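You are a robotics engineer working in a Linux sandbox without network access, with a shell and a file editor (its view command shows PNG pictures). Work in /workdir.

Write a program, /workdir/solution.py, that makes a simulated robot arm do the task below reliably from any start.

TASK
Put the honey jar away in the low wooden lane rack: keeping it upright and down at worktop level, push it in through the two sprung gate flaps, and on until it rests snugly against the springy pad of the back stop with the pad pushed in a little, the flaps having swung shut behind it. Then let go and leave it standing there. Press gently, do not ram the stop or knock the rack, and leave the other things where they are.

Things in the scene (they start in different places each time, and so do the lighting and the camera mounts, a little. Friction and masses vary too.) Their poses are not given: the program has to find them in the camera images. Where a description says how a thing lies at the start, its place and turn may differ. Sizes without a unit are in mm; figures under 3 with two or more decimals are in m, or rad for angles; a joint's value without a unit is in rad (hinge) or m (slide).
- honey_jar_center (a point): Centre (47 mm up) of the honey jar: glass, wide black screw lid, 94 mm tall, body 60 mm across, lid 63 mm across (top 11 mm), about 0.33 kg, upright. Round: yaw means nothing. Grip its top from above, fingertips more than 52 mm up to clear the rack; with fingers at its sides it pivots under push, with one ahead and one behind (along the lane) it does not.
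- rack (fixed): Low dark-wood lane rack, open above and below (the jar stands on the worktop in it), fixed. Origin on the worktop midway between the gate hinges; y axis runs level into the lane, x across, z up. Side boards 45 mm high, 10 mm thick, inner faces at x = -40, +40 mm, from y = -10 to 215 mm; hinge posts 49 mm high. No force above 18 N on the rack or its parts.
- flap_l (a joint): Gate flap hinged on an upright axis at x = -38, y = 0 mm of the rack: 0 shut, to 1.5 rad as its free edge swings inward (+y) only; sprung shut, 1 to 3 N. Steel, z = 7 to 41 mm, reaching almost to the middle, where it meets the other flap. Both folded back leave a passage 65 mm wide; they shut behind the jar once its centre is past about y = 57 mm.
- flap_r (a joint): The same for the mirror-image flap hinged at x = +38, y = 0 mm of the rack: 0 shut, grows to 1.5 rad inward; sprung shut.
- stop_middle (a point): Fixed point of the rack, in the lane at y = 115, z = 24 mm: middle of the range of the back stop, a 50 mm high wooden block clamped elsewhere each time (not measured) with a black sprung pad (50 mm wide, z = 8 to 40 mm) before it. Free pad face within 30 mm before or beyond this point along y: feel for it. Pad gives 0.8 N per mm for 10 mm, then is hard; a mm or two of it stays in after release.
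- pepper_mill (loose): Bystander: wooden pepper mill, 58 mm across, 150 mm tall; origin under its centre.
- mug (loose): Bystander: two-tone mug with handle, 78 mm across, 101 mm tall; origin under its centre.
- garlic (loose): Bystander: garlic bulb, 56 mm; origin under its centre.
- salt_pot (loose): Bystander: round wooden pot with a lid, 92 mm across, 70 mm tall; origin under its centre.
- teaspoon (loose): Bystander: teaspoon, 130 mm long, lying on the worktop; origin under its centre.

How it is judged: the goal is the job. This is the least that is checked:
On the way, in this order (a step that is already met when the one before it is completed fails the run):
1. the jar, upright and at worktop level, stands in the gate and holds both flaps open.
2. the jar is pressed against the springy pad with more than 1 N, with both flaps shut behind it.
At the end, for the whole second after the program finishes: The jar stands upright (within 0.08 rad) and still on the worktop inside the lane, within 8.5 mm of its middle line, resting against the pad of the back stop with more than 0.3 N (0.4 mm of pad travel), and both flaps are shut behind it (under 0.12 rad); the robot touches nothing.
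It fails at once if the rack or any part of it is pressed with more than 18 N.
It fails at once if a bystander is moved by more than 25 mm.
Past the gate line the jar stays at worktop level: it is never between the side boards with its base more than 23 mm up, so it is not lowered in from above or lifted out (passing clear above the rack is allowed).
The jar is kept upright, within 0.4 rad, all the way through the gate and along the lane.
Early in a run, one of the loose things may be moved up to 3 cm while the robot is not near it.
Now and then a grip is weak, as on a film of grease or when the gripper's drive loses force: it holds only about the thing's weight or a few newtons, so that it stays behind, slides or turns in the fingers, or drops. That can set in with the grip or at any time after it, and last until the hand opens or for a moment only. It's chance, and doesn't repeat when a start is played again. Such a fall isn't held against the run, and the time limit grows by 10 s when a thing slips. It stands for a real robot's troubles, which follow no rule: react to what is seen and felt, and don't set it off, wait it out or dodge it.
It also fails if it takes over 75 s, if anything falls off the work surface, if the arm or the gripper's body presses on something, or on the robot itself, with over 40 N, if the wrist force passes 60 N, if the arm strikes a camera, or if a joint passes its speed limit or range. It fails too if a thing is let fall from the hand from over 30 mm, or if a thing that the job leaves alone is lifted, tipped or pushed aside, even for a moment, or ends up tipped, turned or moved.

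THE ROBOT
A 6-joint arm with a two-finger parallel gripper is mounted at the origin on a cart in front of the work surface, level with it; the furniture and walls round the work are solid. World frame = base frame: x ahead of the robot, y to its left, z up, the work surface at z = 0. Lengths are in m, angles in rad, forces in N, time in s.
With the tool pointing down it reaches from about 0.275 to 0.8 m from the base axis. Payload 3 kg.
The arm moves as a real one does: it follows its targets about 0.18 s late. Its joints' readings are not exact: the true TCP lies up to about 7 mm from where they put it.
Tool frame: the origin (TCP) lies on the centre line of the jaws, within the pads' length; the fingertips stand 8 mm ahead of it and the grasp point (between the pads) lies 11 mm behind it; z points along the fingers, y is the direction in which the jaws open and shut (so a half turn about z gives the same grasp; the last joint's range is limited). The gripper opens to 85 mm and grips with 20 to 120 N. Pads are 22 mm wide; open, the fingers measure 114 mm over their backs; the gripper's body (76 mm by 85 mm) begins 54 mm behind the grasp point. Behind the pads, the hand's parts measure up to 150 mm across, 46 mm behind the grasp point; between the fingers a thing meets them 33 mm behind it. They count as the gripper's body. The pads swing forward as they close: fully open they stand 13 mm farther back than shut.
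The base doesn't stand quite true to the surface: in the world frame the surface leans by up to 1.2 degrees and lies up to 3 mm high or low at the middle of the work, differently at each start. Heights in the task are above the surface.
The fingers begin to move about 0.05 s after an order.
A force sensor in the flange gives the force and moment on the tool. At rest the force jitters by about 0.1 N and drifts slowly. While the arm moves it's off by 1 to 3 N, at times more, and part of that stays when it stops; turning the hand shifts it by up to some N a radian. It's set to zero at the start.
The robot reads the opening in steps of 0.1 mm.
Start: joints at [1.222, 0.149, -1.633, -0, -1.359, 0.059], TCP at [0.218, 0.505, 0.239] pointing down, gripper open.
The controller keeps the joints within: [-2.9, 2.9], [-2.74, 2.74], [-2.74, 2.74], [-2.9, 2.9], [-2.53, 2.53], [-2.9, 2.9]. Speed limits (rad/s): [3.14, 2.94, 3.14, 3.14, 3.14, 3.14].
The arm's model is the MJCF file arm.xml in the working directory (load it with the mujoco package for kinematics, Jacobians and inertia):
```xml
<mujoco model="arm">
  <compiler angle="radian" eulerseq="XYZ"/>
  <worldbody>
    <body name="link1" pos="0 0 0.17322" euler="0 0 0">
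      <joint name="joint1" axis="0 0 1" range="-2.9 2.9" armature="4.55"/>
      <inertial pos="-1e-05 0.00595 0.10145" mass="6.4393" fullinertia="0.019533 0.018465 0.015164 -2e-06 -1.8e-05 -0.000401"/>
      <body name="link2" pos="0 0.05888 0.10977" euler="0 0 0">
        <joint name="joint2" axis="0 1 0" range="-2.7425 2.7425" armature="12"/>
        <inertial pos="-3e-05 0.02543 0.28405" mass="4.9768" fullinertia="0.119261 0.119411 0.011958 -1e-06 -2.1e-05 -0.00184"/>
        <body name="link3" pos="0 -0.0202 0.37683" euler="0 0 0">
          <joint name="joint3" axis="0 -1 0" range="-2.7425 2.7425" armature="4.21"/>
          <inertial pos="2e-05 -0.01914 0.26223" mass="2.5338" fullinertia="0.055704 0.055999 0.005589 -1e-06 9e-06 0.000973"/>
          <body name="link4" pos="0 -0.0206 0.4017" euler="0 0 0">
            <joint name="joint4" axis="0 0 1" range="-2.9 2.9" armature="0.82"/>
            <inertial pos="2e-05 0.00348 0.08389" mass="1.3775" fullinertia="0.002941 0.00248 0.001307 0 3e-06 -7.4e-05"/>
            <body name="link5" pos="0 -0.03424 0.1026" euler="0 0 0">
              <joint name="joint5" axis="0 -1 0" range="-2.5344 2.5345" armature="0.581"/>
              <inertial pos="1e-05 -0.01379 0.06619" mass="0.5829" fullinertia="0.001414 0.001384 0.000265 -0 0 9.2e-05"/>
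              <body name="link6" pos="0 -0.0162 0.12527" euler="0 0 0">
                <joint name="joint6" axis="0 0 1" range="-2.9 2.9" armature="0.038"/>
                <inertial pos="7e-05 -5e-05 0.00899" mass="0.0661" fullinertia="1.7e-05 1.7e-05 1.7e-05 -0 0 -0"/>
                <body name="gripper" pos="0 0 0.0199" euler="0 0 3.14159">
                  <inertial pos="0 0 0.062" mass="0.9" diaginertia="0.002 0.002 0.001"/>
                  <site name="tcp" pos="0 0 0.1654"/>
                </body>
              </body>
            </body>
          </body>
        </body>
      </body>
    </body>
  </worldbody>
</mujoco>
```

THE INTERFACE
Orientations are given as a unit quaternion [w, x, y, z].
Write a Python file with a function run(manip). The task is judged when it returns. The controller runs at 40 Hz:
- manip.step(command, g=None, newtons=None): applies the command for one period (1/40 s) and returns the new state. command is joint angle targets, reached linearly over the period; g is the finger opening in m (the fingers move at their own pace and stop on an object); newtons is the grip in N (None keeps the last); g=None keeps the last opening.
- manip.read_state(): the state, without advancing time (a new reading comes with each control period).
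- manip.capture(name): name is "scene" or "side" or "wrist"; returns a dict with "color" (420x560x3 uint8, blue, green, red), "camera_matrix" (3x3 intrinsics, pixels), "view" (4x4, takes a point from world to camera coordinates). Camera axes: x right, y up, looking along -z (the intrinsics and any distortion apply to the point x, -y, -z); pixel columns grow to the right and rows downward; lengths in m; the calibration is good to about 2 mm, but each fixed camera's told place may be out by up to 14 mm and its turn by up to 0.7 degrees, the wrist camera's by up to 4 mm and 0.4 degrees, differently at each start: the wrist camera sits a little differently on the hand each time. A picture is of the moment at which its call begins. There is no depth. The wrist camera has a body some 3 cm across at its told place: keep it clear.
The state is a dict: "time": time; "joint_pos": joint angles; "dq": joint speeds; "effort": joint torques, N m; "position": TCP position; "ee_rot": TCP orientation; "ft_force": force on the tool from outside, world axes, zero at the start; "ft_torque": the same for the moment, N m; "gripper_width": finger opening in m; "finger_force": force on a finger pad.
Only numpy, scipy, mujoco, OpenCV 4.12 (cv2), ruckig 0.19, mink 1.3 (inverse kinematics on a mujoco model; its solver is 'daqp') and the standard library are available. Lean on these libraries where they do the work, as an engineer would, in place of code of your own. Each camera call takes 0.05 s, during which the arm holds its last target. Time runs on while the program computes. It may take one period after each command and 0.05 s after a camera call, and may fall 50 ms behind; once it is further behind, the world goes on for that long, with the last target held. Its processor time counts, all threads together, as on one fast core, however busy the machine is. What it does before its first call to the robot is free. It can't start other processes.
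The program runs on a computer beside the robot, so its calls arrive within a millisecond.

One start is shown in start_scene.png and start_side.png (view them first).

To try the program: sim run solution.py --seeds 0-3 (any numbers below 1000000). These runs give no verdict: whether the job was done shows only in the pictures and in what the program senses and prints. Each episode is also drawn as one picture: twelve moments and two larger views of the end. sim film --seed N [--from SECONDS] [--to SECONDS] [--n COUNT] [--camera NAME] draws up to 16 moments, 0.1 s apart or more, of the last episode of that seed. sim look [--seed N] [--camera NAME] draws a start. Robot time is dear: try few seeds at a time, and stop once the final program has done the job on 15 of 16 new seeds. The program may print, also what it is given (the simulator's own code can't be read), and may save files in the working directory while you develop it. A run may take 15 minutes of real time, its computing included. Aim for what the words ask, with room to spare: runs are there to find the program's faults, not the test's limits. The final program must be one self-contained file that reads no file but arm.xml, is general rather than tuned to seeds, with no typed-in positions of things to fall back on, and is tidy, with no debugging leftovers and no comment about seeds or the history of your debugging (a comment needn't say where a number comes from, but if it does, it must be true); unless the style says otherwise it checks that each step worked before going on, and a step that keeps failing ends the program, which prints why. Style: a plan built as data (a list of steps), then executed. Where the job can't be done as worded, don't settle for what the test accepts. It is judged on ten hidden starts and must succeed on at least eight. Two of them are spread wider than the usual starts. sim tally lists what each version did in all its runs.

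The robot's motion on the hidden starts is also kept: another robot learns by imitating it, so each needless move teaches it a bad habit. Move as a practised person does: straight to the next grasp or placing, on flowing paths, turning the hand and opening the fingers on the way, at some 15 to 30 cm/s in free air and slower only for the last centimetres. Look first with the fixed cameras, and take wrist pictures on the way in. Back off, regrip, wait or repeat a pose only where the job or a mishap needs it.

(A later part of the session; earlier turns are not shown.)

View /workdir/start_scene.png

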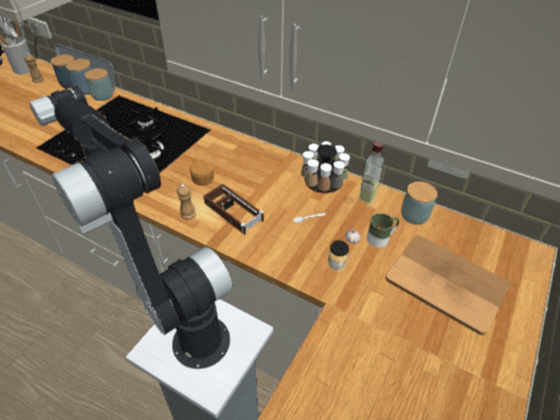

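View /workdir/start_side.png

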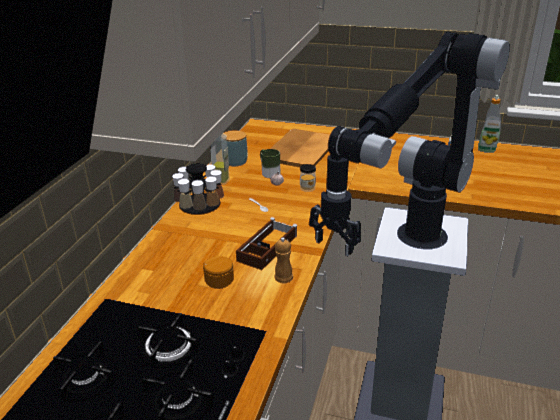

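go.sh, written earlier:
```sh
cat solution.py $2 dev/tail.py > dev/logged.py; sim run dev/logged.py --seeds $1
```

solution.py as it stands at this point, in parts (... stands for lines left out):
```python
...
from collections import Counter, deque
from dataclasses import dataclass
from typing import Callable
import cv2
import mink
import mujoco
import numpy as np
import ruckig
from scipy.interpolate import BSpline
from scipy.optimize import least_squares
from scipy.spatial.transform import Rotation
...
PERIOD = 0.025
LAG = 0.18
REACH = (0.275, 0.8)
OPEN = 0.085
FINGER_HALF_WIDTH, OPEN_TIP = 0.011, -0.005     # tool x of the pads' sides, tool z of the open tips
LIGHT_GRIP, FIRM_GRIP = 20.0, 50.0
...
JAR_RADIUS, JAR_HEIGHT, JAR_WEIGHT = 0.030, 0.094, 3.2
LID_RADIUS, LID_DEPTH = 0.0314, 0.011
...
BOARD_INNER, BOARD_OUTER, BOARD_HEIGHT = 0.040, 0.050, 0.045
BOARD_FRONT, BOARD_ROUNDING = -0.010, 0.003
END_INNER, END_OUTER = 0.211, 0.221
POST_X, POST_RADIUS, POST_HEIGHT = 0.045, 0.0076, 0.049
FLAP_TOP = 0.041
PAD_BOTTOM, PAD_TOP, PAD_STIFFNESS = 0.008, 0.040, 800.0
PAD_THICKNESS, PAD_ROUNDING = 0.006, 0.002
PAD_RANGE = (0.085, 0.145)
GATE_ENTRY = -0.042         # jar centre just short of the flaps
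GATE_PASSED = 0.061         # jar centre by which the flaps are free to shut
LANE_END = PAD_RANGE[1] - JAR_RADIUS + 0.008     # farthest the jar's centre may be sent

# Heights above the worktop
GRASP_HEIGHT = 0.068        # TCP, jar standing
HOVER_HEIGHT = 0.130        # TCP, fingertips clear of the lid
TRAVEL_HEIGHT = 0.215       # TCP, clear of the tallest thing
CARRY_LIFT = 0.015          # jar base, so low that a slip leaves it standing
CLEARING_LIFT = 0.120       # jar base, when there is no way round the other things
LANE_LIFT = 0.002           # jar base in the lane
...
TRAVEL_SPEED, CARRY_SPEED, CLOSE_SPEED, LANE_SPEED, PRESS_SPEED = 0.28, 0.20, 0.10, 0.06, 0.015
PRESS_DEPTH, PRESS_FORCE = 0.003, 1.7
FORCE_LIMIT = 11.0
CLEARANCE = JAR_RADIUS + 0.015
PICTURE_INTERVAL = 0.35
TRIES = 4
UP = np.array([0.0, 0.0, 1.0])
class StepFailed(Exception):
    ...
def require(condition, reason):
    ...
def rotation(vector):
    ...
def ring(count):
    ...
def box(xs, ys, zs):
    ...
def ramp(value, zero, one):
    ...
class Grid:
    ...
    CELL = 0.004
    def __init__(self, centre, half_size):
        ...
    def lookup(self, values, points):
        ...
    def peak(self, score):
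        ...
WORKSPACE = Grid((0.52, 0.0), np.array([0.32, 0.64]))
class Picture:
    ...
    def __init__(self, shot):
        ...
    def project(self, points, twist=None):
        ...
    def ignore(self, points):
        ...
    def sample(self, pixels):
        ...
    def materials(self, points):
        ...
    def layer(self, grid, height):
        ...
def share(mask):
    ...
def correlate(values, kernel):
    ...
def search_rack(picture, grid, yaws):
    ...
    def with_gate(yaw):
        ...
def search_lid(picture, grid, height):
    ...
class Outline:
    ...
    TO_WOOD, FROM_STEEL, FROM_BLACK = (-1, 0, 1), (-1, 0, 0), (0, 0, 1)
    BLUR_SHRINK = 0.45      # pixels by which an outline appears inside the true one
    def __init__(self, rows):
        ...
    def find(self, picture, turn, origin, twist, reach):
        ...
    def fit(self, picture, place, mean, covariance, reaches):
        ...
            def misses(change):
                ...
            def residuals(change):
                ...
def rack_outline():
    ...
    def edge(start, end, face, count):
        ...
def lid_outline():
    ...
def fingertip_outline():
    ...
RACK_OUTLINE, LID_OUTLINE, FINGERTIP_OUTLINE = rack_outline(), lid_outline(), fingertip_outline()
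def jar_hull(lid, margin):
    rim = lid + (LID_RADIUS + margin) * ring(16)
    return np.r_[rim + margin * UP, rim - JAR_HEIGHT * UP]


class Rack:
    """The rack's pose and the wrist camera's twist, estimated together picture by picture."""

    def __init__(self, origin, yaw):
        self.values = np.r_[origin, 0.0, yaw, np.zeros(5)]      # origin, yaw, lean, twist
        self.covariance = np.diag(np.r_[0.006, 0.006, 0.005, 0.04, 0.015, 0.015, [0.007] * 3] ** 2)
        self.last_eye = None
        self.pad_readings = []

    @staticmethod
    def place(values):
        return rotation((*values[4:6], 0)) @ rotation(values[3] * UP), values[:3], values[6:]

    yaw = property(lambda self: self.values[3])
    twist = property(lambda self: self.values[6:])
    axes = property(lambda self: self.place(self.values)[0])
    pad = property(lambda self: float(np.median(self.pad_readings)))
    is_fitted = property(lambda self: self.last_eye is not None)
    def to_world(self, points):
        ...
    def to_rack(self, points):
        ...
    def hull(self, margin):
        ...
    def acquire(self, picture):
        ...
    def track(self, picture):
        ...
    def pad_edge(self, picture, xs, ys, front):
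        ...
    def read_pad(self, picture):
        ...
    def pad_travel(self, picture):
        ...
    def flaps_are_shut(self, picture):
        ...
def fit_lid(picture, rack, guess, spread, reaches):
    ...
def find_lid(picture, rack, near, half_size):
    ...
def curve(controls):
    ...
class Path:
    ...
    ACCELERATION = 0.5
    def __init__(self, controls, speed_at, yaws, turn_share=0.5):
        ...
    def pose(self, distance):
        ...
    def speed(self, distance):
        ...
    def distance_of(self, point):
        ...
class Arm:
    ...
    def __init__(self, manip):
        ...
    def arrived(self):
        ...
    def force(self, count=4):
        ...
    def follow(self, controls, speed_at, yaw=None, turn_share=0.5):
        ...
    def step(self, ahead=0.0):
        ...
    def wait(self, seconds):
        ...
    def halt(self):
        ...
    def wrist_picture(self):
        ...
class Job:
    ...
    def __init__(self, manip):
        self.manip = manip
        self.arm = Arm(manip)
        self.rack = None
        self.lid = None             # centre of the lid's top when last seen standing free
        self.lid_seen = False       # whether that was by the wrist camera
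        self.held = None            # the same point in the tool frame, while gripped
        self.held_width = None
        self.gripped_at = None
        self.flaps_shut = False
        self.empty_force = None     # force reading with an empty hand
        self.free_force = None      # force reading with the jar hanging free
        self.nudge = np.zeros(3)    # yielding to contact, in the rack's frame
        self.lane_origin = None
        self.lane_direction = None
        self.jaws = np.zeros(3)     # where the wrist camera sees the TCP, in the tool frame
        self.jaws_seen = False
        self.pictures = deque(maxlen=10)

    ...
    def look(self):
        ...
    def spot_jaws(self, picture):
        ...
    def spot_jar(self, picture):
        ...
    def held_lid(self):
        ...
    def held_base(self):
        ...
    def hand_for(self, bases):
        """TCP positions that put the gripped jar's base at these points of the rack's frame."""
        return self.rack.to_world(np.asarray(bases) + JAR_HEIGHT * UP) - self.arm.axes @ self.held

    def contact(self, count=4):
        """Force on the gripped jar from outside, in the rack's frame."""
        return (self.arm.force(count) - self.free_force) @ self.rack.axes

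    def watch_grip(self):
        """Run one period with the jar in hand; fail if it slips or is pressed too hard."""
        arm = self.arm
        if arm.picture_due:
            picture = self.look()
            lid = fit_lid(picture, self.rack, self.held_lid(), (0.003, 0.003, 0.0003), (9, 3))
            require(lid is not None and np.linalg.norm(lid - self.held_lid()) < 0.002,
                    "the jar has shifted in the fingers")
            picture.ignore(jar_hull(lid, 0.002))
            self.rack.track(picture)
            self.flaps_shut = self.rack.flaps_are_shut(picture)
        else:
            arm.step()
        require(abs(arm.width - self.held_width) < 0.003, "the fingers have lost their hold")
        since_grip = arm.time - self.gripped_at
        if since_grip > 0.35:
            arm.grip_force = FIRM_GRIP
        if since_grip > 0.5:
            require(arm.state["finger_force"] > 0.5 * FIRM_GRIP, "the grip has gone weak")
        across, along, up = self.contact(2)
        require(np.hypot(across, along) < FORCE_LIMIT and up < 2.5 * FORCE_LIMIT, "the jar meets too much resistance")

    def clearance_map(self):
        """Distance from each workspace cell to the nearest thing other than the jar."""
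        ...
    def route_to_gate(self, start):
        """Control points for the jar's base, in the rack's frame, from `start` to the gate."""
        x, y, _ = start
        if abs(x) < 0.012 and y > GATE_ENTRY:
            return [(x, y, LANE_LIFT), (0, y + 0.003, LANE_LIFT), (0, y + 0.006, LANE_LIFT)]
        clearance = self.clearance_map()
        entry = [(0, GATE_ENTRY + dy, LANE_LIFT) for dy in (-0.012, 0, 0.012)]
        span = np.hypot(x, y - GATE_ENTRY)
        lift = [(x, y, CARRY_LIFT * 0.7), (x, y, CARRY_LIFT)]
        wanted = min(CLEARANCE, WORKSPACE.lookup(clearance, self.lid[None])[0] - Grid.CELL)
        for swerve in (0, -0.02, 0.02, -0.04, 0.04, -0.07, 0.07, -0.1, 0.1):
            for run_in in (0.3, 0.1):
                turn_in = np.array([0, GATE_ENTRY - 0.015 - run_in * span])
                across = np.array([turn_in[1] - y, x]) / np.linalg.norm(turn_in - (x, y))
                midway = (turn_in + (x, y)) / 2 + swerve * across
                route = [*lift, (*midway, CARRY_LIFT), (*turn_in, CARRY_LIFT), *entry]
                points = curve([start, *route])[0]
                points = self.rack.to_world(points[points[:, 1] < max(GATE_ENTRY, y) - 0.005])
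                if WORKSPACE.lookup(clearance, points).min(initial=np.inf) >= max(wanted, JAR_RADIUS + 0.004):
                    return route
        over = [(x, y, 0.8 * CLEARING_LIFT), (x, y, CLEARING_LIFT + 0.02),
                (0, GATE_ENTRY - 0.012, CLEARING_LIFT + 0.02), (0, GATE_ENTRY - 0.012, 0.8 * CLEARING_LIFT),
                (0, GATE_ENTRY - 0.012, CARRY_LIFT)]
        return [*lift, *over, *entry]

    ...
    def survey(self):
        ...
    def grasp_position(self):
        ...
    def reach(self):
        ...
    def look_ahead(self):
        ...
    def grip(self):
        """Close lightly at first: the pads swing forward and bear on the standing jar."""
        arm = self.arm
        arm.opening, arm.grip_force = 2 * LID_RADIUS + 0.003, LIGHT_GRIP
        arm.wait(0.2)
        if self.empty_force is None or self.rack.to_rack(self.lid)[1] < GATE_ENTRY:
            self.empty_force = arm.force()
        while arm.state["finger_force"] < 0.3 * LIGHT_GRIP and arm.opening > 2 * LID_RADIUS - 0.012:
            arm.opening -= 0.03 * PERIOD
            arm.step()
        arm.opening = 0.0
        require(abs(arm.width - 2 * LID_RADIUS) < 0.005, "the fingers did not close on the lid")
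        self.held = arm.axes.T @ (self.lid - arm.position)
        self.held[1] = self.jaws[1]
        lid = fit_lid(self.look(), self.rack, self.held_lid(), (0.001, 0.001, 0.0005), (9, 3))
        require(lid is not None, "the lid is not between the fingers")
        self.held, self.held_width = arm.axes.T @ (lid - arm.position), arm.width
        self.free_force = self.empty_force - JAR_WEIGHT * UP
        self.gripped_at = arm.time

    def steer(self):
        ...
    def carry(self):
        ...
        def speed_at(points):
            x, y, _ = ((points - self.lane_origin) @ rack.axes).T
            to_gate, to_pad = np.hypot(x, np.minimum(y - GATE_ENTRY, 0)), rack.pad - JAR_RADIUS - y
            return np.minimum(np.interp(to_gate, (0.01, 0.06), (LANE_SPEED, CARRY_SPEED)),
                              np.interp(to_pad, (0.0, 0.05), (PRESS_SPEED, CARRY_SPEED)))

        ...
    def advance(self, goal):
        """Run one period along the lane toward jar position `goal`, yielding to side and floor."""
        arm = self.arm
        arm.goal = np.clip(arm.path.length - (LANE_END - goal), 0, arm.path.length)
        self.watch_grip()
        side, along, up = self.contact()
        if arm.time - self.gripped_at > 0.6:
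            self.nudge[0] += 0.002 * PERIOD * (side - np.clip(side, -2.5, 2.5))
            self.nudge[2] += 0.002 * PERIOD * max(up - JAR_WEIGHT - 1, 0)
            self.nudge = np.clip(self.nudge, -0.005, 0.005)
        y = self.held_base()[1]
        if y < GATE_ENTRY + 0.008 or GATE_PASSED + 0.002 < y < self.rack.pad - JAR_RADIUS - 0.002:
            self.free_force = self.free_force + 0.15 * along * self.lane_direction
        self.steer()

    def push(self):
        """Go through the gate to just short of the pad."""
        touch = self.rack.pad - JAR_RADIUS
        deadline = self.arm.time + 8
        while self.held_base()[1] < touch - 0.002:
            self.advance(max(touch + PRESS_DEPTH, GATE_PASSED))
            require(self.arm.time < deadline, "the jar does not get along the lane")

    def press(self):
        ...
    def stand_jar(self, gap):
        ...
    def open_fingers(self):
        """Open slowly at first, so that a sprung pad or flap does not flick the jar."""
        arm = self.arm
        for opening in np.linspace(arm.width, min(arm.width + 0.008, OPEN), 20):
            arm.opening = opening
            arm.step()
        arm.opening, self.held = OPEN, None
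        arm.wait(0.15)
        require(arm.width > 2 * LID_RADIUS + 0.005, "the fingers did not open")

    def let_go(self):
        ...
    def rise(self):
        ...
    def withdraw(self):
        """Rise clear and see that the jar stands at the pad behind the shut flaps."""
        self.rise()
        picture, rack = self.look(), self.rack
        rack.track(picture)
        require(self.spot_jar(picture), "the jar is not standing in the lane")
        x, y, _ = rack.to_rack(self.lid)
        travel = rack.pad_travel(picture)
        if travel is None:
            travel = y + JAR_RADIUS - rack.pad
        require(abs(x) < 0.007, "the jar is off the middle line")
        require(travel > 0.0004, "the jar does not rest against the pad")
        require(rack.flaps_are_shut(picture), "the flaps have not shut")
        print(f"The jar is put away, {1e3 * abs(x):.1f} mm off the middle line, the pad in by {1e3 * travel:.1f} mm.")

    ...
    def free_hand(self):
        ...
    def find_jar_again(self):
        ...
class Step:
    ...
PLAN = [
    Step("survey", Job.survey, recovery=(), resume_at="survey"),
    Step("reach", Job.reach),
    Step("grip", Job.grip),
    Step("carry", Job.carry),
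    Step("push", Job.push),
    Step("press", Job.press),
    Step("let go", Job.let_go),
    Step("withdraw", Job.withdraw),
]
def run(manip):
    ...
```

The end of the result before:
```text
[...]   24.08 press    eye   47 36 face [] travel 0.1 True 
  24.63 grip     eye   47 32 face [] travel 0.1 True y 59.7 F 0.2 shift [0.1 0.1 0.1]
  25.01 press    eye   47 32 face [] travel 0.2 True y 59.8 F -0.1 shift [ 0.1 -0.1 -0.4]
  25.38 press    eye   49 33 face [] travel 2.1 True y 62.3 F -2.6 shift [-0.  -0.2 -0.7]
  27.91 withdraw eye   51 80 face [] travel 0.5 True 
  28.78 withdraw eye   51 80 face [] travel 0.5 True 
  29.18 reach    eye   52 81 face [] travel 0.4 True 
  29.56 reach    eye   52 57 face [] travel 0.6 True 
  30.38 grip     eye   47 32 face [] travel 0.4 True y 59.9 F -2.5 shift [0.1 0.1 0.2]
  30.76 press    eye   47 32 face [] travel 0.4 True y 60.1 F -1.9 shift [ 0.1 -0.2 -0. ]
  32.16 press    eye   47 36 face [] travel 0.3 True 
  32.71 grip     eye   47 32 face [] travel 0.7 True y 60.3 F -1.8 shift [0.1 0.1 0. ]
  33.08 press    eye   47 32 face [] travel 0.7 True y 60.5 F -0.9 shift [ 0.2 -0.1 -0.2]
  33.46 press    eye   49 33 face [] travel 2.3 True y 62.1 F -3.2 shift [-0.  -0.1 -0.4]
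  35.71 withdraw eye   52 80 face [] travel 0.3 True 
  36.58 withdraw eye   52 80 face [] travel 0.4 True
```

```bash
cd /workdir; python dev/show.py 92649 9.1 11.2 1 | cut -c1-110;python dev/show.py 92649 14.0 19.6 3 | cut -c1-110; sim film --seed 2 --from 9.6 --to 11.2 --n 12 --camera wrist
```

```text
9.12 push    [472.4 136.5  66.9] w61.8 ff55 [-0.1 87.2  2.0] c [ 0.1 -0.2  0.0] n [0.0 0.0]
9.14 push    [472.5 137.0  66.9] w61.8 ff55 [-0.1 87.7  2.0] c [0.2 0.2 0.4] n [0.0 0.0]
9.17 push    [472.6 137.5  66.9] w61.8 ff55 [-0.1 88.2  2.0] c [ 0.5 -0.3 -0.1] n [0.0 0.0]
9.19 push    [472.7 137.9  66.9] w61.8 ff55 [-0.1 88.7  2.0] c [ 0.3 -0.4 -0.1] n [0.0 0.0]
9.22 push    [472.8 138.3  66.9] w61.8 ff55 [-0.1 89.2  2.0] c [ 0.4  0.1 -0.2] n [0.0 0.0]
9.24 press   [472.8 138.7  66.9] w61.8 ff55 [-0.1 89.6  2.0] c [ 0.3 -0.4 -0.5] n [0.0 0.0]
9.27 press   [472.9 139.1  66.9] w61.8 ff55 [-0.1 90.0  2.0] c [ 0.3 -0.5 -0.2] n [0.0 0.0]
9.29 press   [472.9 139.4  66.9] w61.8 ff55 [-0.1 90.3  2.0] c [ 0.4 -1.0  0.0] n [0.0 0.0]
9.32 press   [473.0 139.8  66.9] w61.8 ff55 [-0.1 90.7  1.9] c [ 0.5 -1.3  0.3] n [0.0 0.0]
9.34 press   [473.1 140.1  66.9] w61.8 ff55 [-0.1 91.0  1.9] c [ 0.1 -1.6  0.4] n [0.0 0.0]
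9.42 press   [473.3 141.1  66.9] w61.8 ff55 [-0.2 91.5  1.9] c [ 0.4 -1.5  0.8] n [0.0 0.0]
9.44 press   [473.4 141.4  66.9] w61.8 ff55 [-0.2 92.6  1.9] c [-0.1 -2.5  0.9] n [0.0 0.0]
9.47 press   [473.4 141.7  66.9] w61.8 ff55 [-0.2 92.9  1.9] c [ 0.5 -2.6  1.2] n [0.0 0.0]
9.49 press   [473.5 141.9  66.9] w61.8 ff55 [-0.2 93.2  1.9] c [ 0.2 -2.7  1.2] n [0.0 0.0]
9.52 press   [473.5 142.1  66.9] w61.8 ff55 [-0.2 93.4  1.9] c [ 0.1 -3.0  1.2] n [0.0 0.0]
9.54 press   [473.6 142.2  66.9] w61.8 ff55 [-0.2 93.6  1.9] c [-0.1 -3.2  1.4] n [0.0 0.0]
9.57 press   [473.6 142.3  66.9] w61.8 ff55 [-0.2 93.7  1.9] c [ 0.1 -3.4  1.1] n [0.0 0.0]
9.59 press   [473.6 142.3  66.9] w61.8 ff55 [-0.1 93.8  1.9] c [ 0.2 -3.1  1.4] n [0.0 0.0]
9.62 press   [473.6 142.4  66.9] w61.8 ff55 [-0.2 93.8  1.9] c [-0.1 -3.4  1.3] n [0.0 0.0]
9.64 press   [473.6 142.4  66.9] w61.8 ff55 [-0.2 93.9  1.9] c [-0.0 -3.3  1.2] n [0.0 0.0]
9.67 press   [473.6 142.4  66.9] w61.8 ff55 [-0.2 93.9  1.9] c [ 0.2 -3.4  1.5] n [0.0 0.0]
9.69 let go  [473.6 142.4  66.9] w61.8 ff55 [-0.2 93.9  1.9] c [-0.0 -3.2  1.2] n [0.0 0.0]
9.72 let go  [473.6 142.5  66.9] w61.8 ff55 [-0.2 93.9  1.9] c [ 0.0 -3.3  1.1] n [0.0 0.0]
9.74 let go  [473.6 142.5  66.9] w61.8 ff55 [-0.2 93.9  1.9] c [ 0.3 -3.3  1.4] n [0.0 0.0]
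9.77 let go  [473.6 142.5  66.9] w61.8 ff55 [-0.2 93.9  1.9] c [ 0.2 -3.4  1.0] n [0.0 0.0]
9.79 let go  [473.6 142.5  66.9] w61.8 ff55 [-0.2 94.0  1.9] c [ 0.2 -3.2  1.0] n [0.0 0.0]
9.82 let go  [473.6 142.5  66.9] w61.8 ff55 [-0.2 94.0  1.9] c [ 0.1 -3.4  1.2] n [0.0 0.0]
9.84 let go  [473.6 142.5  66.9] w61.8 ff55 [-0.2 94.0  1.9] c [-0.1 -3.3  0.7] n [0.0 0.0]
9.87 let go  [473.6 142.5  66.9] w61.8 ff55 [-0.2 94.0  1.9] c [ 0.1 -3.6  1.0] n [0.0 0.0]
9.89 let go  [473.6 142.5  66.9] w61.8 ff55 [-0.2 94.0  1.9] c [ 0.0 -3.3  1.0] n [0.0 0.0]
9.92 let go  [473.5 142.5  66.8] w61.8 ff55 [-0.2 94.0  1.9] c [ 0.0 -3.3  1.5] n [0.0 0.0]
9.94 let go  [473.5 142.5  66.6] w61.8 ff55 [-0.2 94.0  1.8] c [ 0.1 -3.6  2.1] n [0.0 0.0]
9.97 let go  [473.4 142.5  66.4] w61.8 ff55 [-0.3 94.0  1.6] c [ 0.3 -3.6  2.0] n [0.0 0.0]
9.99 let go  [473.3 142.4  66.2] w61.8 ff55 [-0.4 93.9  1.4] c [ 0.4 -3.4  2.2] n [0.0 0.0]
10.02 let go  [473.2 142.4  66.0] w61.8 ff55 [-0.4 93.9  1.2] c [ 0.4 -3.0  2.1] n [0.0 0.0]
10.04 let go  [473.1 142.4  65.8] w61.8 ff55 [-0.5 93.8  1.0] c [ 0.5 -3.0  1.9] n [0.0 0.0]
10.07 let go  [473.1 142.4  65.6] w61.8 ff55 [-0.5 93.8  0.8] c [ 0.5 -2.6  2.1] n [0.0 0.0]
10.09 let go  [473.0 142.3  65.4] w61.8 ff55 [-0.6 93.8  0.6] c [ 0.7 -3.1  2.0] n [0.0 0.0]
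10.12 let go  [472.9 142.3  65.2] w61.8 ff55 [-0.7 93.7  0.4] c [ 1.0 -2.9  1.9] n [0.0 0.0]
10.14 let go  [472.9 142.3  65.1] w61.8 ff55 [-0.7 93.7  0.3] c [ 1.1 -2.9  1.4] n [0.0 0.0]
10.17 let go  [473.0 142.3  64.9] w61.8 ff55 [-0.7 93.7  0.1] c [ 0.6 -2.8  1.5] n [0.0 0.0]
10.19 let go  [473.2 142.4  64.8] w61.8 ff55 [-0.6 93.7 -0.1] c [ 0.4 -3.0  2.0] n [0.0 0.0]
10.22 let go  [473.4 142.5  64.6] w61.8 ff55 [-0.5 93.8 -0.2] c [-0.1 -3.3  1.9] n [0.0 0.0]
10.24 let go  [473.6 142.6  64.5] w61.8 ff55 [-0.3 94.0 -0.4] c [-0.3 -3.1  2.1] n [0.0 0.0]
10.27 let go  [473.7 142.7  64.3] w61.8 ff55 [-0.2 94.1 -0.5] c [-0.5 -3.5  2.1] n [0.0 0.0]
10.29 let go  [473.8 142.7  64.2] w61.8 ff56 [-0.1 94.1 -0.7] c [-0.4 -3.5  1.8] n [0.0 0.0]
10.32 let go  [473.9 142.7  64.1] w61.8 ff56 [ 0.0 94.2 -0.8] c [-1.4 -3.5  3.7] n [0.0 0.0]
10.34 let go  [473.9 142.8  64.0] w61.8 ff56 [ 0.1 94.3 -0.9] c [-2.6 -3.4  8.3] n [0.0 0.0]
10.37 let go  [473.9 142.8  64.0] w61.8 ff56 [ 0.1 94.3 -1.0] c [-3.6 -3.9 11.7] n [0.0 0.0]
10.39 let go  [474.0 142.8  63.9] w61.8 ff56 [ 0.1 94.3 -1.0] c [-4.1 -4.2 14.6] n [0.0 0.0]
10.42 let go  [474.0 142.8  63.9] w61.8 ff57 [ 0.1 94.3 -1.1] c [-4.4 -4.4 16.8] n [0.0 0.0]
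10.44 let go  [474.0 142.8  63.8] w62.6 ff21 [ 0.2 94.3 -1.1] c [-4.7 -4.7 18.0] n [0.0 0.0]
10.47 let go  [474.2 142.9  63.7] w63.0 ff6 [ 0.2 94.4 -1.2] c [-2.8 -4.2  5.8] n [0.0 0.0]
10.49 let go  [474.4 143.0  63.7] w63.4 ff1 [ 0.3 94.4 -1.3] c [-2.1 -4.1  4.6] n [0.0 0.0]
10.52 let go  [474.5 143.0  63.6] w63.8 ff1 [ 0.5 94.6 -1.3] c [-0.0 -2.7  4.6] n [0.0 0.0]
10.54 let go  [474.6 143.1  63.7] w64.3 ff1 [ 0.6 94.6 -1.4] c [-0.4 -2.5  3.7] n [0.0 0.0]
10.57 let go  [474.6 143.1  63.6] w64.7 ff1 [ 0.7 94.7 -1.3] c [-0.3 -2.5  4.0] n [0.0 0.0]
10.59 let go  [474.6 143.1  63.7] w65.1 ff1 [ 0.6 94.7 -1.4] c [-0.5 -2.5  3.4] n [0.0 0.0]
10.62 let go  [474.6 143.1  63.6] w65.5 ff1 [ 0.6 94.7 -1.4] c [-0.4 -2.3  3.8] n [0.0 0.0]
10.64 let go  [474.6 143.1  63.7] w65.9 ff1 [ 0.7 94.7 -1.4] c [-0.5 -2.2  3.2] n [0.0 0.0]
10.67 let go  [474.6 143.1  63.7] w66.4 ff1 [ 0.7 94.7 -1.4] c [-0.4 -1.8  3.1] n [0.0 0.0]
10.69 let go  [474.6 143.1  63.6] w66.8 ff1 [ 0.7 94.7 -1.3] c [-0.3 -1.6  2.7] n [0.0 0.0]
10.72 let go  [474.6 143.1  63.6] w67.2 ff1 [ 0.7 94.7 -1.4] c [-0.1 -1.3  3.0] n [0.0 0.0]
10.74 let go  [474.6 143.1  63.7] w67.6 ff1 [ 0.6 94.7 -1.4] c [-0.2 -1.1  2.4] n [0.0 0.0]
10.77 let go  [474.6 143.1  63.6] w68.1 ff1 [ 0.6 94.7 -1.4] c [-0.3 -1.0  2.3] n [0.0 0.0]
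10.79 let go  [474.6 143.1  63.6] w68.5 ff0 [ 0.7 94.7 -1.4] c [ 0.0 -1.1  2.2] n [0.0 0.0]
10.82 let go  [474.6 143.1  63.7] w68.9 ff0 [ 0.7 94.7 -1.4] c [-0.1 -0.8  2.2] n [0.0 0.0]
10.84 let go  [474.6 143.1  63.6] w69.3 ff0 err [ 0.7  0.3 -0.4] [-2.5 -2.2 -0.7]
10.87 let go  [474.6 143.1  63.7] w69.7 ff0 err [ 0.7  0.4 -0.4] [-2.5 -2.1 -0.8]
10.89 let go  [474.6 143.1  63.7] w72.2 ff0 err [ 0.7  0.4 -0.4] [-2.2 -1.3  0.3]
10.92 let go  [474.6 143.1  63.7] w75.6 ff0 err [ 0.7  0.4 -0.4] [-2.2 -1.4  0.3]
10.94 let go  [474.6 143.1  63.7] w78.9 ff0 err [ 0.7  0.4 -0.4] [-2.2 -1.3 -0.0]
10.97 let go  [474.6 143.1  63.7] w82.0 ff0 err [ 0.8  0.4 -0.4] [-2.2 -1.1  0.1]
10.99 withdra [474.6 143.1  63.7] w84.4 ff0 err [ 0.8  0.4 -0.4] [-1.7 -1.4  0.2]
11.02 withdra [474.6 143.1  63.7] w84.9 ff0 err [ 0.7  0.4 -0.7] [-2.3 -1.3  0.1]
11.04 withdra [474.6 143.1  63.7] w85.0 ff0 err [ 0.7  0.4 -1.3] [-2.0 -1.1  0.2]
11.07 withdra [474.6 143.1  63.6] w85.0 ff0 err [ 0.7  0.4 -2.4] [-2.3 -1.4  0.1]
11.09 withdra [474.6 143.1  63.7] w85.0 ff0 err [ 0.7  0.4 -3.9] [-2.1 -1.2  0.0]
11.12 withdra [474.6 143.1  63.7] w85.0 ff0 err [ 0.7  0.4 -6.0] [-2.2 -1.3  0.0]
11.14 withdra [474.6 143.1  63.7] w85.0 ff0 err [ 0.7  0.4 -8.6] [-1.9 -1.4 -0.1]
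11.17 withdra [474.6 143.1  63.6] w85.0 ff0 err [  0.7   0.4 -11.7] [-2.1 -1.3  0.0]
11.19 withdra [474.5 143.1  63.8] w85.0 ff0 err [  0.6   0.3 -15.1] [-2.0 -1.4 -0.2]
pic 9.34 [ 448.6   53.0   -4.0 -215.7   13.6    5.6    2.5    4.6   -3.0] lid [ 498.1 -215.4   84.4] held [ -4
14.02 grip    [472.6 139.1  66.0] w82.7 ff0 err [-0.2  0.3  2.9] [-2.3 -1.7 -0.6]
14.09 grip    [472.5 138.8  63.9] w72.8 ff0 err [-0.3  0.1  0.8] [-1.6 -1.2  0.2]
14.17 grip    [472.8 138.8  63.5] w65.9 ff0 err [-0.0  0.0  0.4] [-1.5 -1.0  0.5]
14.24 grip    [473.0 138.9  63.5] w64.5 ff0 err [0.2 0.1 0.4] [-1.9 -0.8  0.3]
14.32 grip    [473.1 138.9  63.6] w62.6 ff19 err [0.3 0.1 0.5] [-3.6 -1.3 13.3]
14.44 press   [473.1 138.9  63.6] w62.6 ff19 [-0.2 90.5 -0.6] c [-1.7 -0.8 16.3] n [0.0 0.0]
14.52 press   [473.1 138.9  63.6] w62.6 ff19 [-0.2 90.5 -0.6] c [-1.8 -0.8 16.6] n [0.0 0.0]
14.59 press   [473.1 138.9  63.6] w62.6 ff19 [-0.2 90.5 -0.6] c [-1.7 -0.9 16.3] n [0.0 0.0]
14.67 press   [473.1 138.9  63.6] w62.6 ff19 [-0.2 90.5 -0.6] c [-1.9 -0.7 16.4] n [0.0 0.0]
14.79 press   [473.3 138.9  63.8] w62.0 ff50 [ 0.0 90.8 -0.8] c [-2.0 -0.7 32.5] n [0.0 0.0]
14.87 press   [473.3 138.9  63.8] w62.0 ff49 [ 0.1 90.8 -0.8] c [-3.6 -2.3 25.9] n [0.0 0.0]
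14.94 press   [473.3 138.9  63.8] w62.0 ff50 [ 0.0 90.8 -0.8] c [-1.8 -1.2 21.4] n [0.0 0.0]
15.02 press   [473.3 138.9  63.8] w62.0 ff50 [ 0.0 90.8 -0.8] c [-1.6 -1.2 21.5] n [0.0 0.0]
15.09 press   [473.3 138.9  63.8] w62.0 ff50 [ 0.0 90.8 -0.8] c [-1.7 -1.1 21.7] n [0.0 0.0]
15.17 press   [473.3 138.9  63.8] w62.0 ff50 [ 0.0 90.8 -0.8] c [-1.3 -1.0 21.5] n [0.0 0.0]
15.24 press   [473.3 138.9  63.8] w62.0 ff50 [ 0.0 90.8 -0.8] c [-1.5 -1.3 21.6] n [0.0 0.0]
15.32 press   [473.3 138.9  63.8] w62.0 ff50 [ 0.0 90.8 -0.8] c [-1.6 -1.3 21.7] n [0.0 0.0]
15.39 press   [473.3 138.9  63.8] w62.0 ff50 [ 0.0 90.8 -0.8] c [-1.5 -1.1 21.6] n [0.0 0.0]
15.47 press   [473.3 138.9  63.8] w62.0 ff50 [ 0.0 90.8 -0.8] c [-1.5 -1.0 21.6] n [0.0 0.0]
15.54 press   [473.3 138.9  63.8] w62.0 ff50 [ 0.0 90.8 -0.8] c [-1.6 -1.3 21.7] n [0.0 0.0]
15.62 press   [473.1 138.9  63.6] w63.1 ff3 [-0.0 90.7 -0.9] c [1.3 0.1 5.7] n [0.0 0.0]
15.69 press   [473.2 138.9  63.7] w64.5 ff0 [-0.1 90.7 -1.0] c [0.3 0.1 2.7] n [0.0 0.0]
15.77 press   [473.1 138.9  63.7] w65.6 ff0 [-0.1 90.7 -0.9] c [0.3 0.1 3.0] n [0.0 0.0]
15.84 press   [473.2 138.9  63.7] w66.9 ff0 [-0.1 90.7 -0.9] c [0.3 0.1 2.9] n [0.0 0.0]
15.92 press   [473.2 138.9  63.7] w68.3 ff0 [-0.1 90.7 -0.9] c [ 0.1 -0.0  2.9] n [0.0 0.0]
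15.99 press   [473.1 138.9  63.7] w69.4 ff0 err [ 0.2  0.0 -0.8] [-2.0 -0.9  0.1]
16.07 press   [473.2 138.9  63.7] w75.7 ff0 err [ 0.2  0.0 -0.8] [-2.0 -0.8  0.2]
16.14 press   [473.1 138.9  63.7] w84.5 ff0 err [ 0.2  0.0 -0.8] [-1.8 -0.8  0.3]
16.27 reach   [473.2 138.9  63.7] w85.0 ff0 err [ 0.3 -0.0 -0.0] [-1.8 -0.9  0.0]
16.34 grip    [473.1 138.9  63.7] w82.7 ff0 err [ 0.3 -0.0  0.0] [-2.0 -1.0  0.0]
16.42 grip    [473.2 138.9  63.7] w72.8 ff0 err [ 0.3 -0.0  0.0] [-1.9 -0.8  0.4]
16.49 grip    [473.2 138.9  63.7] w65.9 ff0 err [ 0.3 -0.0  0.0] [-1.9 -0.8 -0.0]
16.57 grip    [473.1 138.9  63.7] w64.5 ff0 err [ 0.3 -0.0  0.0] [-1.7 -0.9  0.1]
16.64 grip    [473.2 138.9  63.8] w62.6 ff19 err [ 0.3 -0.0  0.1] [-3.7 -2.3 13.3]
16.77 press   [473.2 138.9  63.8] w62.6 ff19 [ 0.0 90.7 -0.7] c [-1.4 -1.6 16.7] n [0.0 0.0]
16.84 press   [473.2 138.9  63.8] w62.6 ff19 [ 0.0 90.7 -0.7] c [-1.6 -1.7 16.5] n [0.0 0.0]
16.92 press   [473.2 138.9  63.8] w62.6 ff19 [ 0.0 90.6 -0.7] c [ 1.5  0.1 14.6] n [0.0 0.0]
16.99 press   [473.0 138.8  63.8] w62.6 ff19 [-0.0 90.6 -0.7] c [ 2.2  0.6 14.4] n [0.0 0.0]
17.12 press   [472.8 138.7  64.0] w62.0 ff50 [-0.3 90.5 -0.6] c [ 3.8  2.5 28.6] n [0.0 0.0]
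17.19 press   [472.5 138.6  64.0] w62.0 ff51 [-0.5 90.3 -0.5] c [ 2.2  1.0 17.9] n [0.0 0.0]
17.27 press   [472.3 138.6  64.0] w61.8 ff51 [-0.7 90.2 -0.5] c [ 2.0  0.9 15.9] n [0.0 0.0]
17.34 press   [472.2 138.5  64.0] w61.8 ff51 [-0.8 90.2 -0.5] c [ 1.8  0.9 15.3] n [0.0 1.8]
17.42 press   [472.2 138.5  64.1] w61.8 ff51 [-0.8 90.2 -0.5] c [ 1.8  0.8 15.0] n [0.0 3.4]
17.54 press   [471.6 138.3  64.1] w61.8 ff52 [-1.1 90.0 -0.5] c [ 1.7  1.1 11.9] n [0.0 4.9]
17.62 press   [470.9 138.1  64.2] w61.8 ff54 [-1.6 89.6 -0.4] c [2.0 1.1 9.4] n [0.0 5.0]
17.69 press   [469.9 137.7  64.7] w61.8 ff55 [-2.4 89.1 -0.1] c [ 0.1 -0.2 -0.3] n [0.0 5.0]
17.77 press   [470.0 137.7  66.0] w61.8 ff55 [-2.9 88.9  0.9] c [ 0.1 -0.7 -0.6] n [0.0 5.0]
17.89 press   [472.3 139.0  69.0] w61.8 ff55 [-1.1 90.3  4.0] c [ 0.3  0.1 -0.0] n [0.0 5.0]
17.97 press   [472.7 139.9  70.0] w61.8 ff55 [-0.7 91.4  5.2] c [ 0.1 -1.5 -0.7] n [0.0 5.0]
18.04 press   [472.9 140.6  70.4] w61.8 ff55 [-0.6 92.2  5.7] c [ 0.1 -2.3 -0.8] n [0.0 5.0]
18.12 press   [473.1 141.1  70.7] w61.8 ff55 [-0.6 92.8  6.0] c [ 0.4 -2.3 -1.3] n [0.0 5.0]
18.24 press   [473.3 141.7  71.0] w61.8 ff55 [-0.6 93.2  6.2] c [ 0.3 -2.6 -1.3] n [0.0 5.0]
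18.32 press   [473.5 141.9  71.1] w61.8 ff55 [-0.5 93.7  6.5] c [ 0.1 -2.8 -1.3] n [0.0 5.0]
18.39 let go  [473.6 142.0  71.2] w61.8 ff55 [-0.4 93.8  6.5] c [ 0.1 -2.9 -1.2] n [0.0 5.0]
18.47 let go  [473.6 142.1  71.3] w61.8 ff55 [-0.4 93.9  6.6] c [-0.1 -2.9 -1.2] n [0.0 5.0]
18.54 let go  [473.6 142.1  71.3] w61.8 ff55 [-0.3 94.0  6.7] c [-0.3 -2.8 -1.6] n [0.0 5.0]
18.62 let go  [473.6 142.1  71.3] w61.8 ff55 [-0.3 94.0  6.7] c [-0.2 -3.0 -1.5] n [0.0 5.0]
18.69 let go  [473.6 142.1  71.3] w61.8 ff55 [-0.3 94.0  6.7] c [-0.2 -2.7 -1.6] n [0.0 5.0]
18.77 let go  [473.8 142.2  71.3] w61.8 ff55 [-0.3 94.0  6.7] c [-0.3 -2.9 -1.4] n [0.0 5.0]
18.84 let go  [474.7 142.5  71.3] w61.8 ff55 [ 0.3 94.4  6.7] c [-0.9 -3.3 -0.5] n [0.0 5.0]
18.92 let go  [475.4 142.8  71.1] w61.8 ff55 [ 1.0 94.8  6.6] c [-1.8 -3.8  0.4] n [0.0 5.0]
18.99 let go  [475.7 142.9  70.2] w61.8 ff55 [ 1.3 95.0  5.9] c [-1.3 -3.6  1.7] n [0.0 5.0]
19.07 let go  [475.8 142.9  69.0] w63.0 ff6 [ 1.5 95.1  4.7] c [-0.7 -4.2  2.0] n [0.0 5.0]
19.14 let go  [475.7 142.9  68.6] w64.3 ff0 [ 1.4 95.1  4.0] c [-0.6 -1.3  2.4] n [0.0 5.0]
19.22 let go  [475.7 142.9  68.6] w65.5 ff0 [ 1.5 95.1  4.0] c [-0.1 -0.6  2.3] n [0.0 5.0]
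19.29 let go  [475.6 142.9  68.8] w66.8 ff0 [ 1.4 95.1  4.0] c [-0.1 -1.0  1.9] n [0.0 5.0]
19.37 let go  [475.3 142.8  69.5] w68.1 ff0 [ 1.2 95.0  4.6] c [ 0.1 -0.9  2.1] n [0.0 5.0]
19.44 let go  [475.4 142.8  69.9] w69.3 ff0 err [ 0.0  0.0 -1.2] [-1.8 -1.8 -1.0]
19.52 let go  [475.4 142.8  70.1] w75.6 ff0 err [ 0.1  0.1 -1.0] [-1.9 -1.0 -0.2]
19.59 withdra [475.4 142.8  70.3] w84.4 ff0 err [ 0.0  0.1 -0.9] [-2.3 -1.2 -0.2]
pic 14.34 [ 448.1   52.9   -4.1 -216.0   13.0    8.5    5.0    3.5   -3.6] lid [468.1 139.8  90.0] held [ -5.2
pic 14.72 [ 447.9   52.7   -3.7 -216.0   12.8    8.8    5.3    3.3   -3.7] lid [468.1 139.8  90.0] held [ -5.2
pic 16.14 [ 447.9   52.7   -3.7 -216.0   12.8    8.8    5.3    3.3   -3.7] lid [468.2 140.0  90.5] held None [
pic 16.67 [ 447.9   52.7   -3.7 -216.0   12.8    8.8    5.3    3.3   -3.7] lid [468.2 140.0  90.5] held [ -5.1
pic 17.04 [ 448.0   52.7   -3.7 -216.0   12.9    8.8    5.3    3.3   -3.8] lid [468.2 140.0  90.5] held [ -5.1
pic 17.42 [ 447.9   52.7   -3.7 -216.0   12.9    8.9    5.3    3.3   -3.8] lid [468.2 140.0  90.5] held [ -5.1
pic 17.79 [ 448.0   52.7   -3.6 -216.0   12.9    8.9    5.3    3.3   -3.8] lid [468.2 140.0  90.5] held [ -5.1
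pic 18.17 [ 448.0   52.7   -3.6 -216.0   12.9    9.0    5.3    3.3   -3.8] lid [468.2 140.0  90.5] held [ -5.1
picture: /workdir/pics/part_0_2.png
```

```bash
cd /workdir; python - <<'E'
s=open("solution.py").read()
def rep(a,b,n=1):
    global s
    assert s.count(a)>=1,a
    s=s.replace(a,b)
def between(a,b,new):
    global s
    i=s.index(a);j=s.index(b,i);s=s[:i]+new+s[j:]
rep("PAD_RANGE = (0.085, 0.145)\n","PAD_LEAD = 0.001            # the pad is felt this much before the place where its face is seen\nPAD_RANGE = (0.085, 0.145)\n")
rep("    is_fitted = property","    touch = property(lambda self: self.pad - PAD_LEAD - JAR_RADIUS)     # jar centre on meeting the pad\n    is_fitted = property")
rep("self.rack.pad - JAR_RADIUS","self.rack.touch");rep("rack.pad - JAR_RADIUS - y","rack.touch - y");rep("y + JAR_RADIUS - rack.pad","y - rack.touch")
between("        since_grip = arm.time","        require(np.hypot(across",'''        across, along, up = self.contact(2)
        if self.firm_at is None and (up < 0.5 * JAR_WEIGHT or arm.time - self.gripped_at > 1.0):
            arm.grip_force, self.firm_at = FIRM_GRIP, arm.time
        require(not self.is_aloft() or arm.state["finger_force"] > 0.5 * FIRM_GRIP, "the grip has gone weak")
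''')
rep("    def watch_grip",'''    def is_aloft(self):
        """Whether the jar has been taken off the worktop and the grip has had time to firm up."""
        return self.firm_at is not None and self.arm.time - self.firm_at > 0.15

    def watch_grip''')
rep("self.gripped_at = arm.time","self.gripped_at, self.firm_at = arm.time, None")
rep("        self.gripped_at = None\n","        self.gripped_at = self.firm_at = None\n")
rep("if arm.time - self.gripped_at > 0.6:","if self.is_aloft():")
rep("return [(x, y, LANE_LIFT), (0, y + 0.003, LANE_LIFT), (0, y + 0.006, LANE_LIFT)]","return [(x, y, 2 * LANE_LIFT), (x, y, 2 * LANE_LIFT), (0, y + 0.003, 1.5 * LANE_LIFT), (0, y + 0.01, LANE_LIFT)]")
between("        \"\"\"Open slowly at first","        arm.opening, self.held = OPEN",'''        """Open briskly: a slowly retreating pad would lift the jar's rim and let the spring push it back."""
        arm = self.arm
''')
rep("        arm.wait(0.15)\n        require(arm.width > 2","        arm.wait(0.175)\n        require(arm.width > 2")
open("solution.py","w").write(s)
E
cat > dev/exp.py <<'E'

def _variant(name,back,stand):
    def act(job):
        a=job.arm;job.look
        F=-job.contact(6)[1];t0=job.rack.pad_travel(job.look())
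        if back:
            a.speed_limit=.01
            for _ in range(28): job.advance(job.rack.touch+back)
        if stand: job.stand_jar(max(job.held_base()[2],0))
        y=job.held_base()[1]-job.rack.touch
        job.lid=job.held_lid();job.open_fingers();a.wait(.3);p=job.look();job.rack.track(p);job.spot_jar(p)
        print(name,"F %.1f pressed %.1f at release %.1f left %.2f"%(F,t0*1e3,y*1e3,job.rack.pad_travel(p)*1e3))
    return Step(name,act)
_again=[Step("reach2",Job.reach)]+PLAN[2:6]
PLAN=PLAN[:6]+[_variant("stand+fast",0,1)]+_again+[_variant("hover+fast",0,0)]+_again+[_variant("back+stand+fast",.0012,1),PLAN[-1]]
E
sh dev/go.sh 2 dev/exp.py
```

```text
seed 2: stopped at 67.10 s: the program stopped with an error, or used up its computing time (67.1 s, 0.07 s of it while the program computed)
  peaks (forces smoothed over 0.04 s; joint_speed as a share of its limit): {'wrist_N': 27.94, 'joint_speed': 0.33}
  printed:
    Traceback (most recent call last):
      File "/workdir/dev/logged.py", line 1005, in run
        _pk.dump((m.log,m.pics),open(name,"wb"))
        ~~~~~~~~^^^^^^^^^^^^^^^^^^^^^^^^^^^^^^^^
    OSError: [Errno 27] File too large
    stand+fast F 2.9 pressed 2.8 at release 2.9 left 0.22
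    hover+fast F 2.4 pressed 1.8 at release 2.2 left -0.37
    back+stand+fast F 2.3 pressed 2.0 at release 2.8 left -0.37
    Step 'withdraw' failed at 17.4 s: the jar does not rest against the pad.
    stand+fast F 2.2 pressed 2.1 at release 3.0 left -0.37
    hover+fast F 2.0 pressed 1.8 at release 2.9 left -0.37
    back+stand+fast F 2.0 pressed 1.3 at release 3.3 left -0.38
    Step 'withdraw' failed at 29.7 s: the jar does not rest against the pad.
    stand+fast F 2.9 pressed 2.5 at release 4.2 left -0.17
    Step 'press' failed at 36.7 s: the jar meets too much resistance.
    Step 'reach' failed at 37.3 s: the hand has met something.
    Step 'press' failed at 39.3 s: the jar meets too much resistance.
    Step 'reach' failed at 40.4 s: the hand has met something.
    stand+fast F 2.9 pressed 2.5 at release 4.1 left 0.23
    hover+fast F 2.4 pressed 2.3 at release 3.8 left -0.37
    back+stand+fast F 2.6 pressed 2.5 at release 3.6 left -0.37
    Step 'withdraw' failed at 51.3 s: the jar does not rest against the pad.
    stand+fast F 1.7 pressed 1.4 at release 3.9 left -0.37
    hover+fast F 2.6 pressed 2.5 at release 4.1 left -0.36
    Step 'press' failed at 63.1 s: the jar meets too much resistance.
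    Step 'reach' failed at 64.1 s: the hand has met something.
    Step 'press' failed at 66.1 s: the jar meets too much resistance.
    Giving up: step 'press' has failed 4 times.
    data/run_92649.pkl survey@0.00 reach@0.12 grip@4.35 carry@4.80 push@6.85 press@9.20 stand+fast@9.65 reach2@10.85 grip@10.97 carry@11.43 push@11.43 press@11.43 hover+fast@12.65 reach2@13.28 grip@13.47 carry@13.93 push@13.93 press@13.93 back+stand+fast@14.97 withdraw@16.50 reach@18.27 grip@19.38 carry@19.82 push@19.82 press@19.82 stand+fast@21.23 reach2@21.98 grip@22.15 carry@22.60 push@22.60 press@22.60 hover+fast@24.27 reach2@24.90 grip@25.10 carry@25.55 push@25.55 press@25.55 back+stand+fast@26.80 withdraw@28.88 reach@30.70 grip@31.80 carry@32.25 push@32.25 press@32.25 stand+fast@34.95 reach2@35.95 grip@36.20 carry@36.65 push@36.65 press@36.65 reach@37.27 reach@37.73 grip@37.80 carry@38.25 push@38.25 press@38.25 reach@40.35 reach@40.80 grip@40.85 carry@41.30 push@41.30 press@41.30 stand+fast@42.95 reach2@44.05 grip@44.23 carry@44.67 push@44.67 press@44.67 hover+fast@45.45 reach2@46.08 grip@46.27 carry@46.73 push@46.73 press@46.73 back+stand+fast@49.00 withdraw@50.48 reach@52.25 grip@53.35 carry@53.80 push@53.80 press@53.80 stand+fast@56.05 reach2@57.25 grip@57.48 carry@57.92 push@57.92 press@57.92 hover+fast@60.58 reach2@61.20 grip@61.62 carry@62.08 push@62.08 press@62.08 reach@64.10 reach@64.55 grip@64.62 carry@65.08 push@65.08 press@65.08
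seed 2 drawn, picture: /workdir/pics/film_10_2.png
1 run
```

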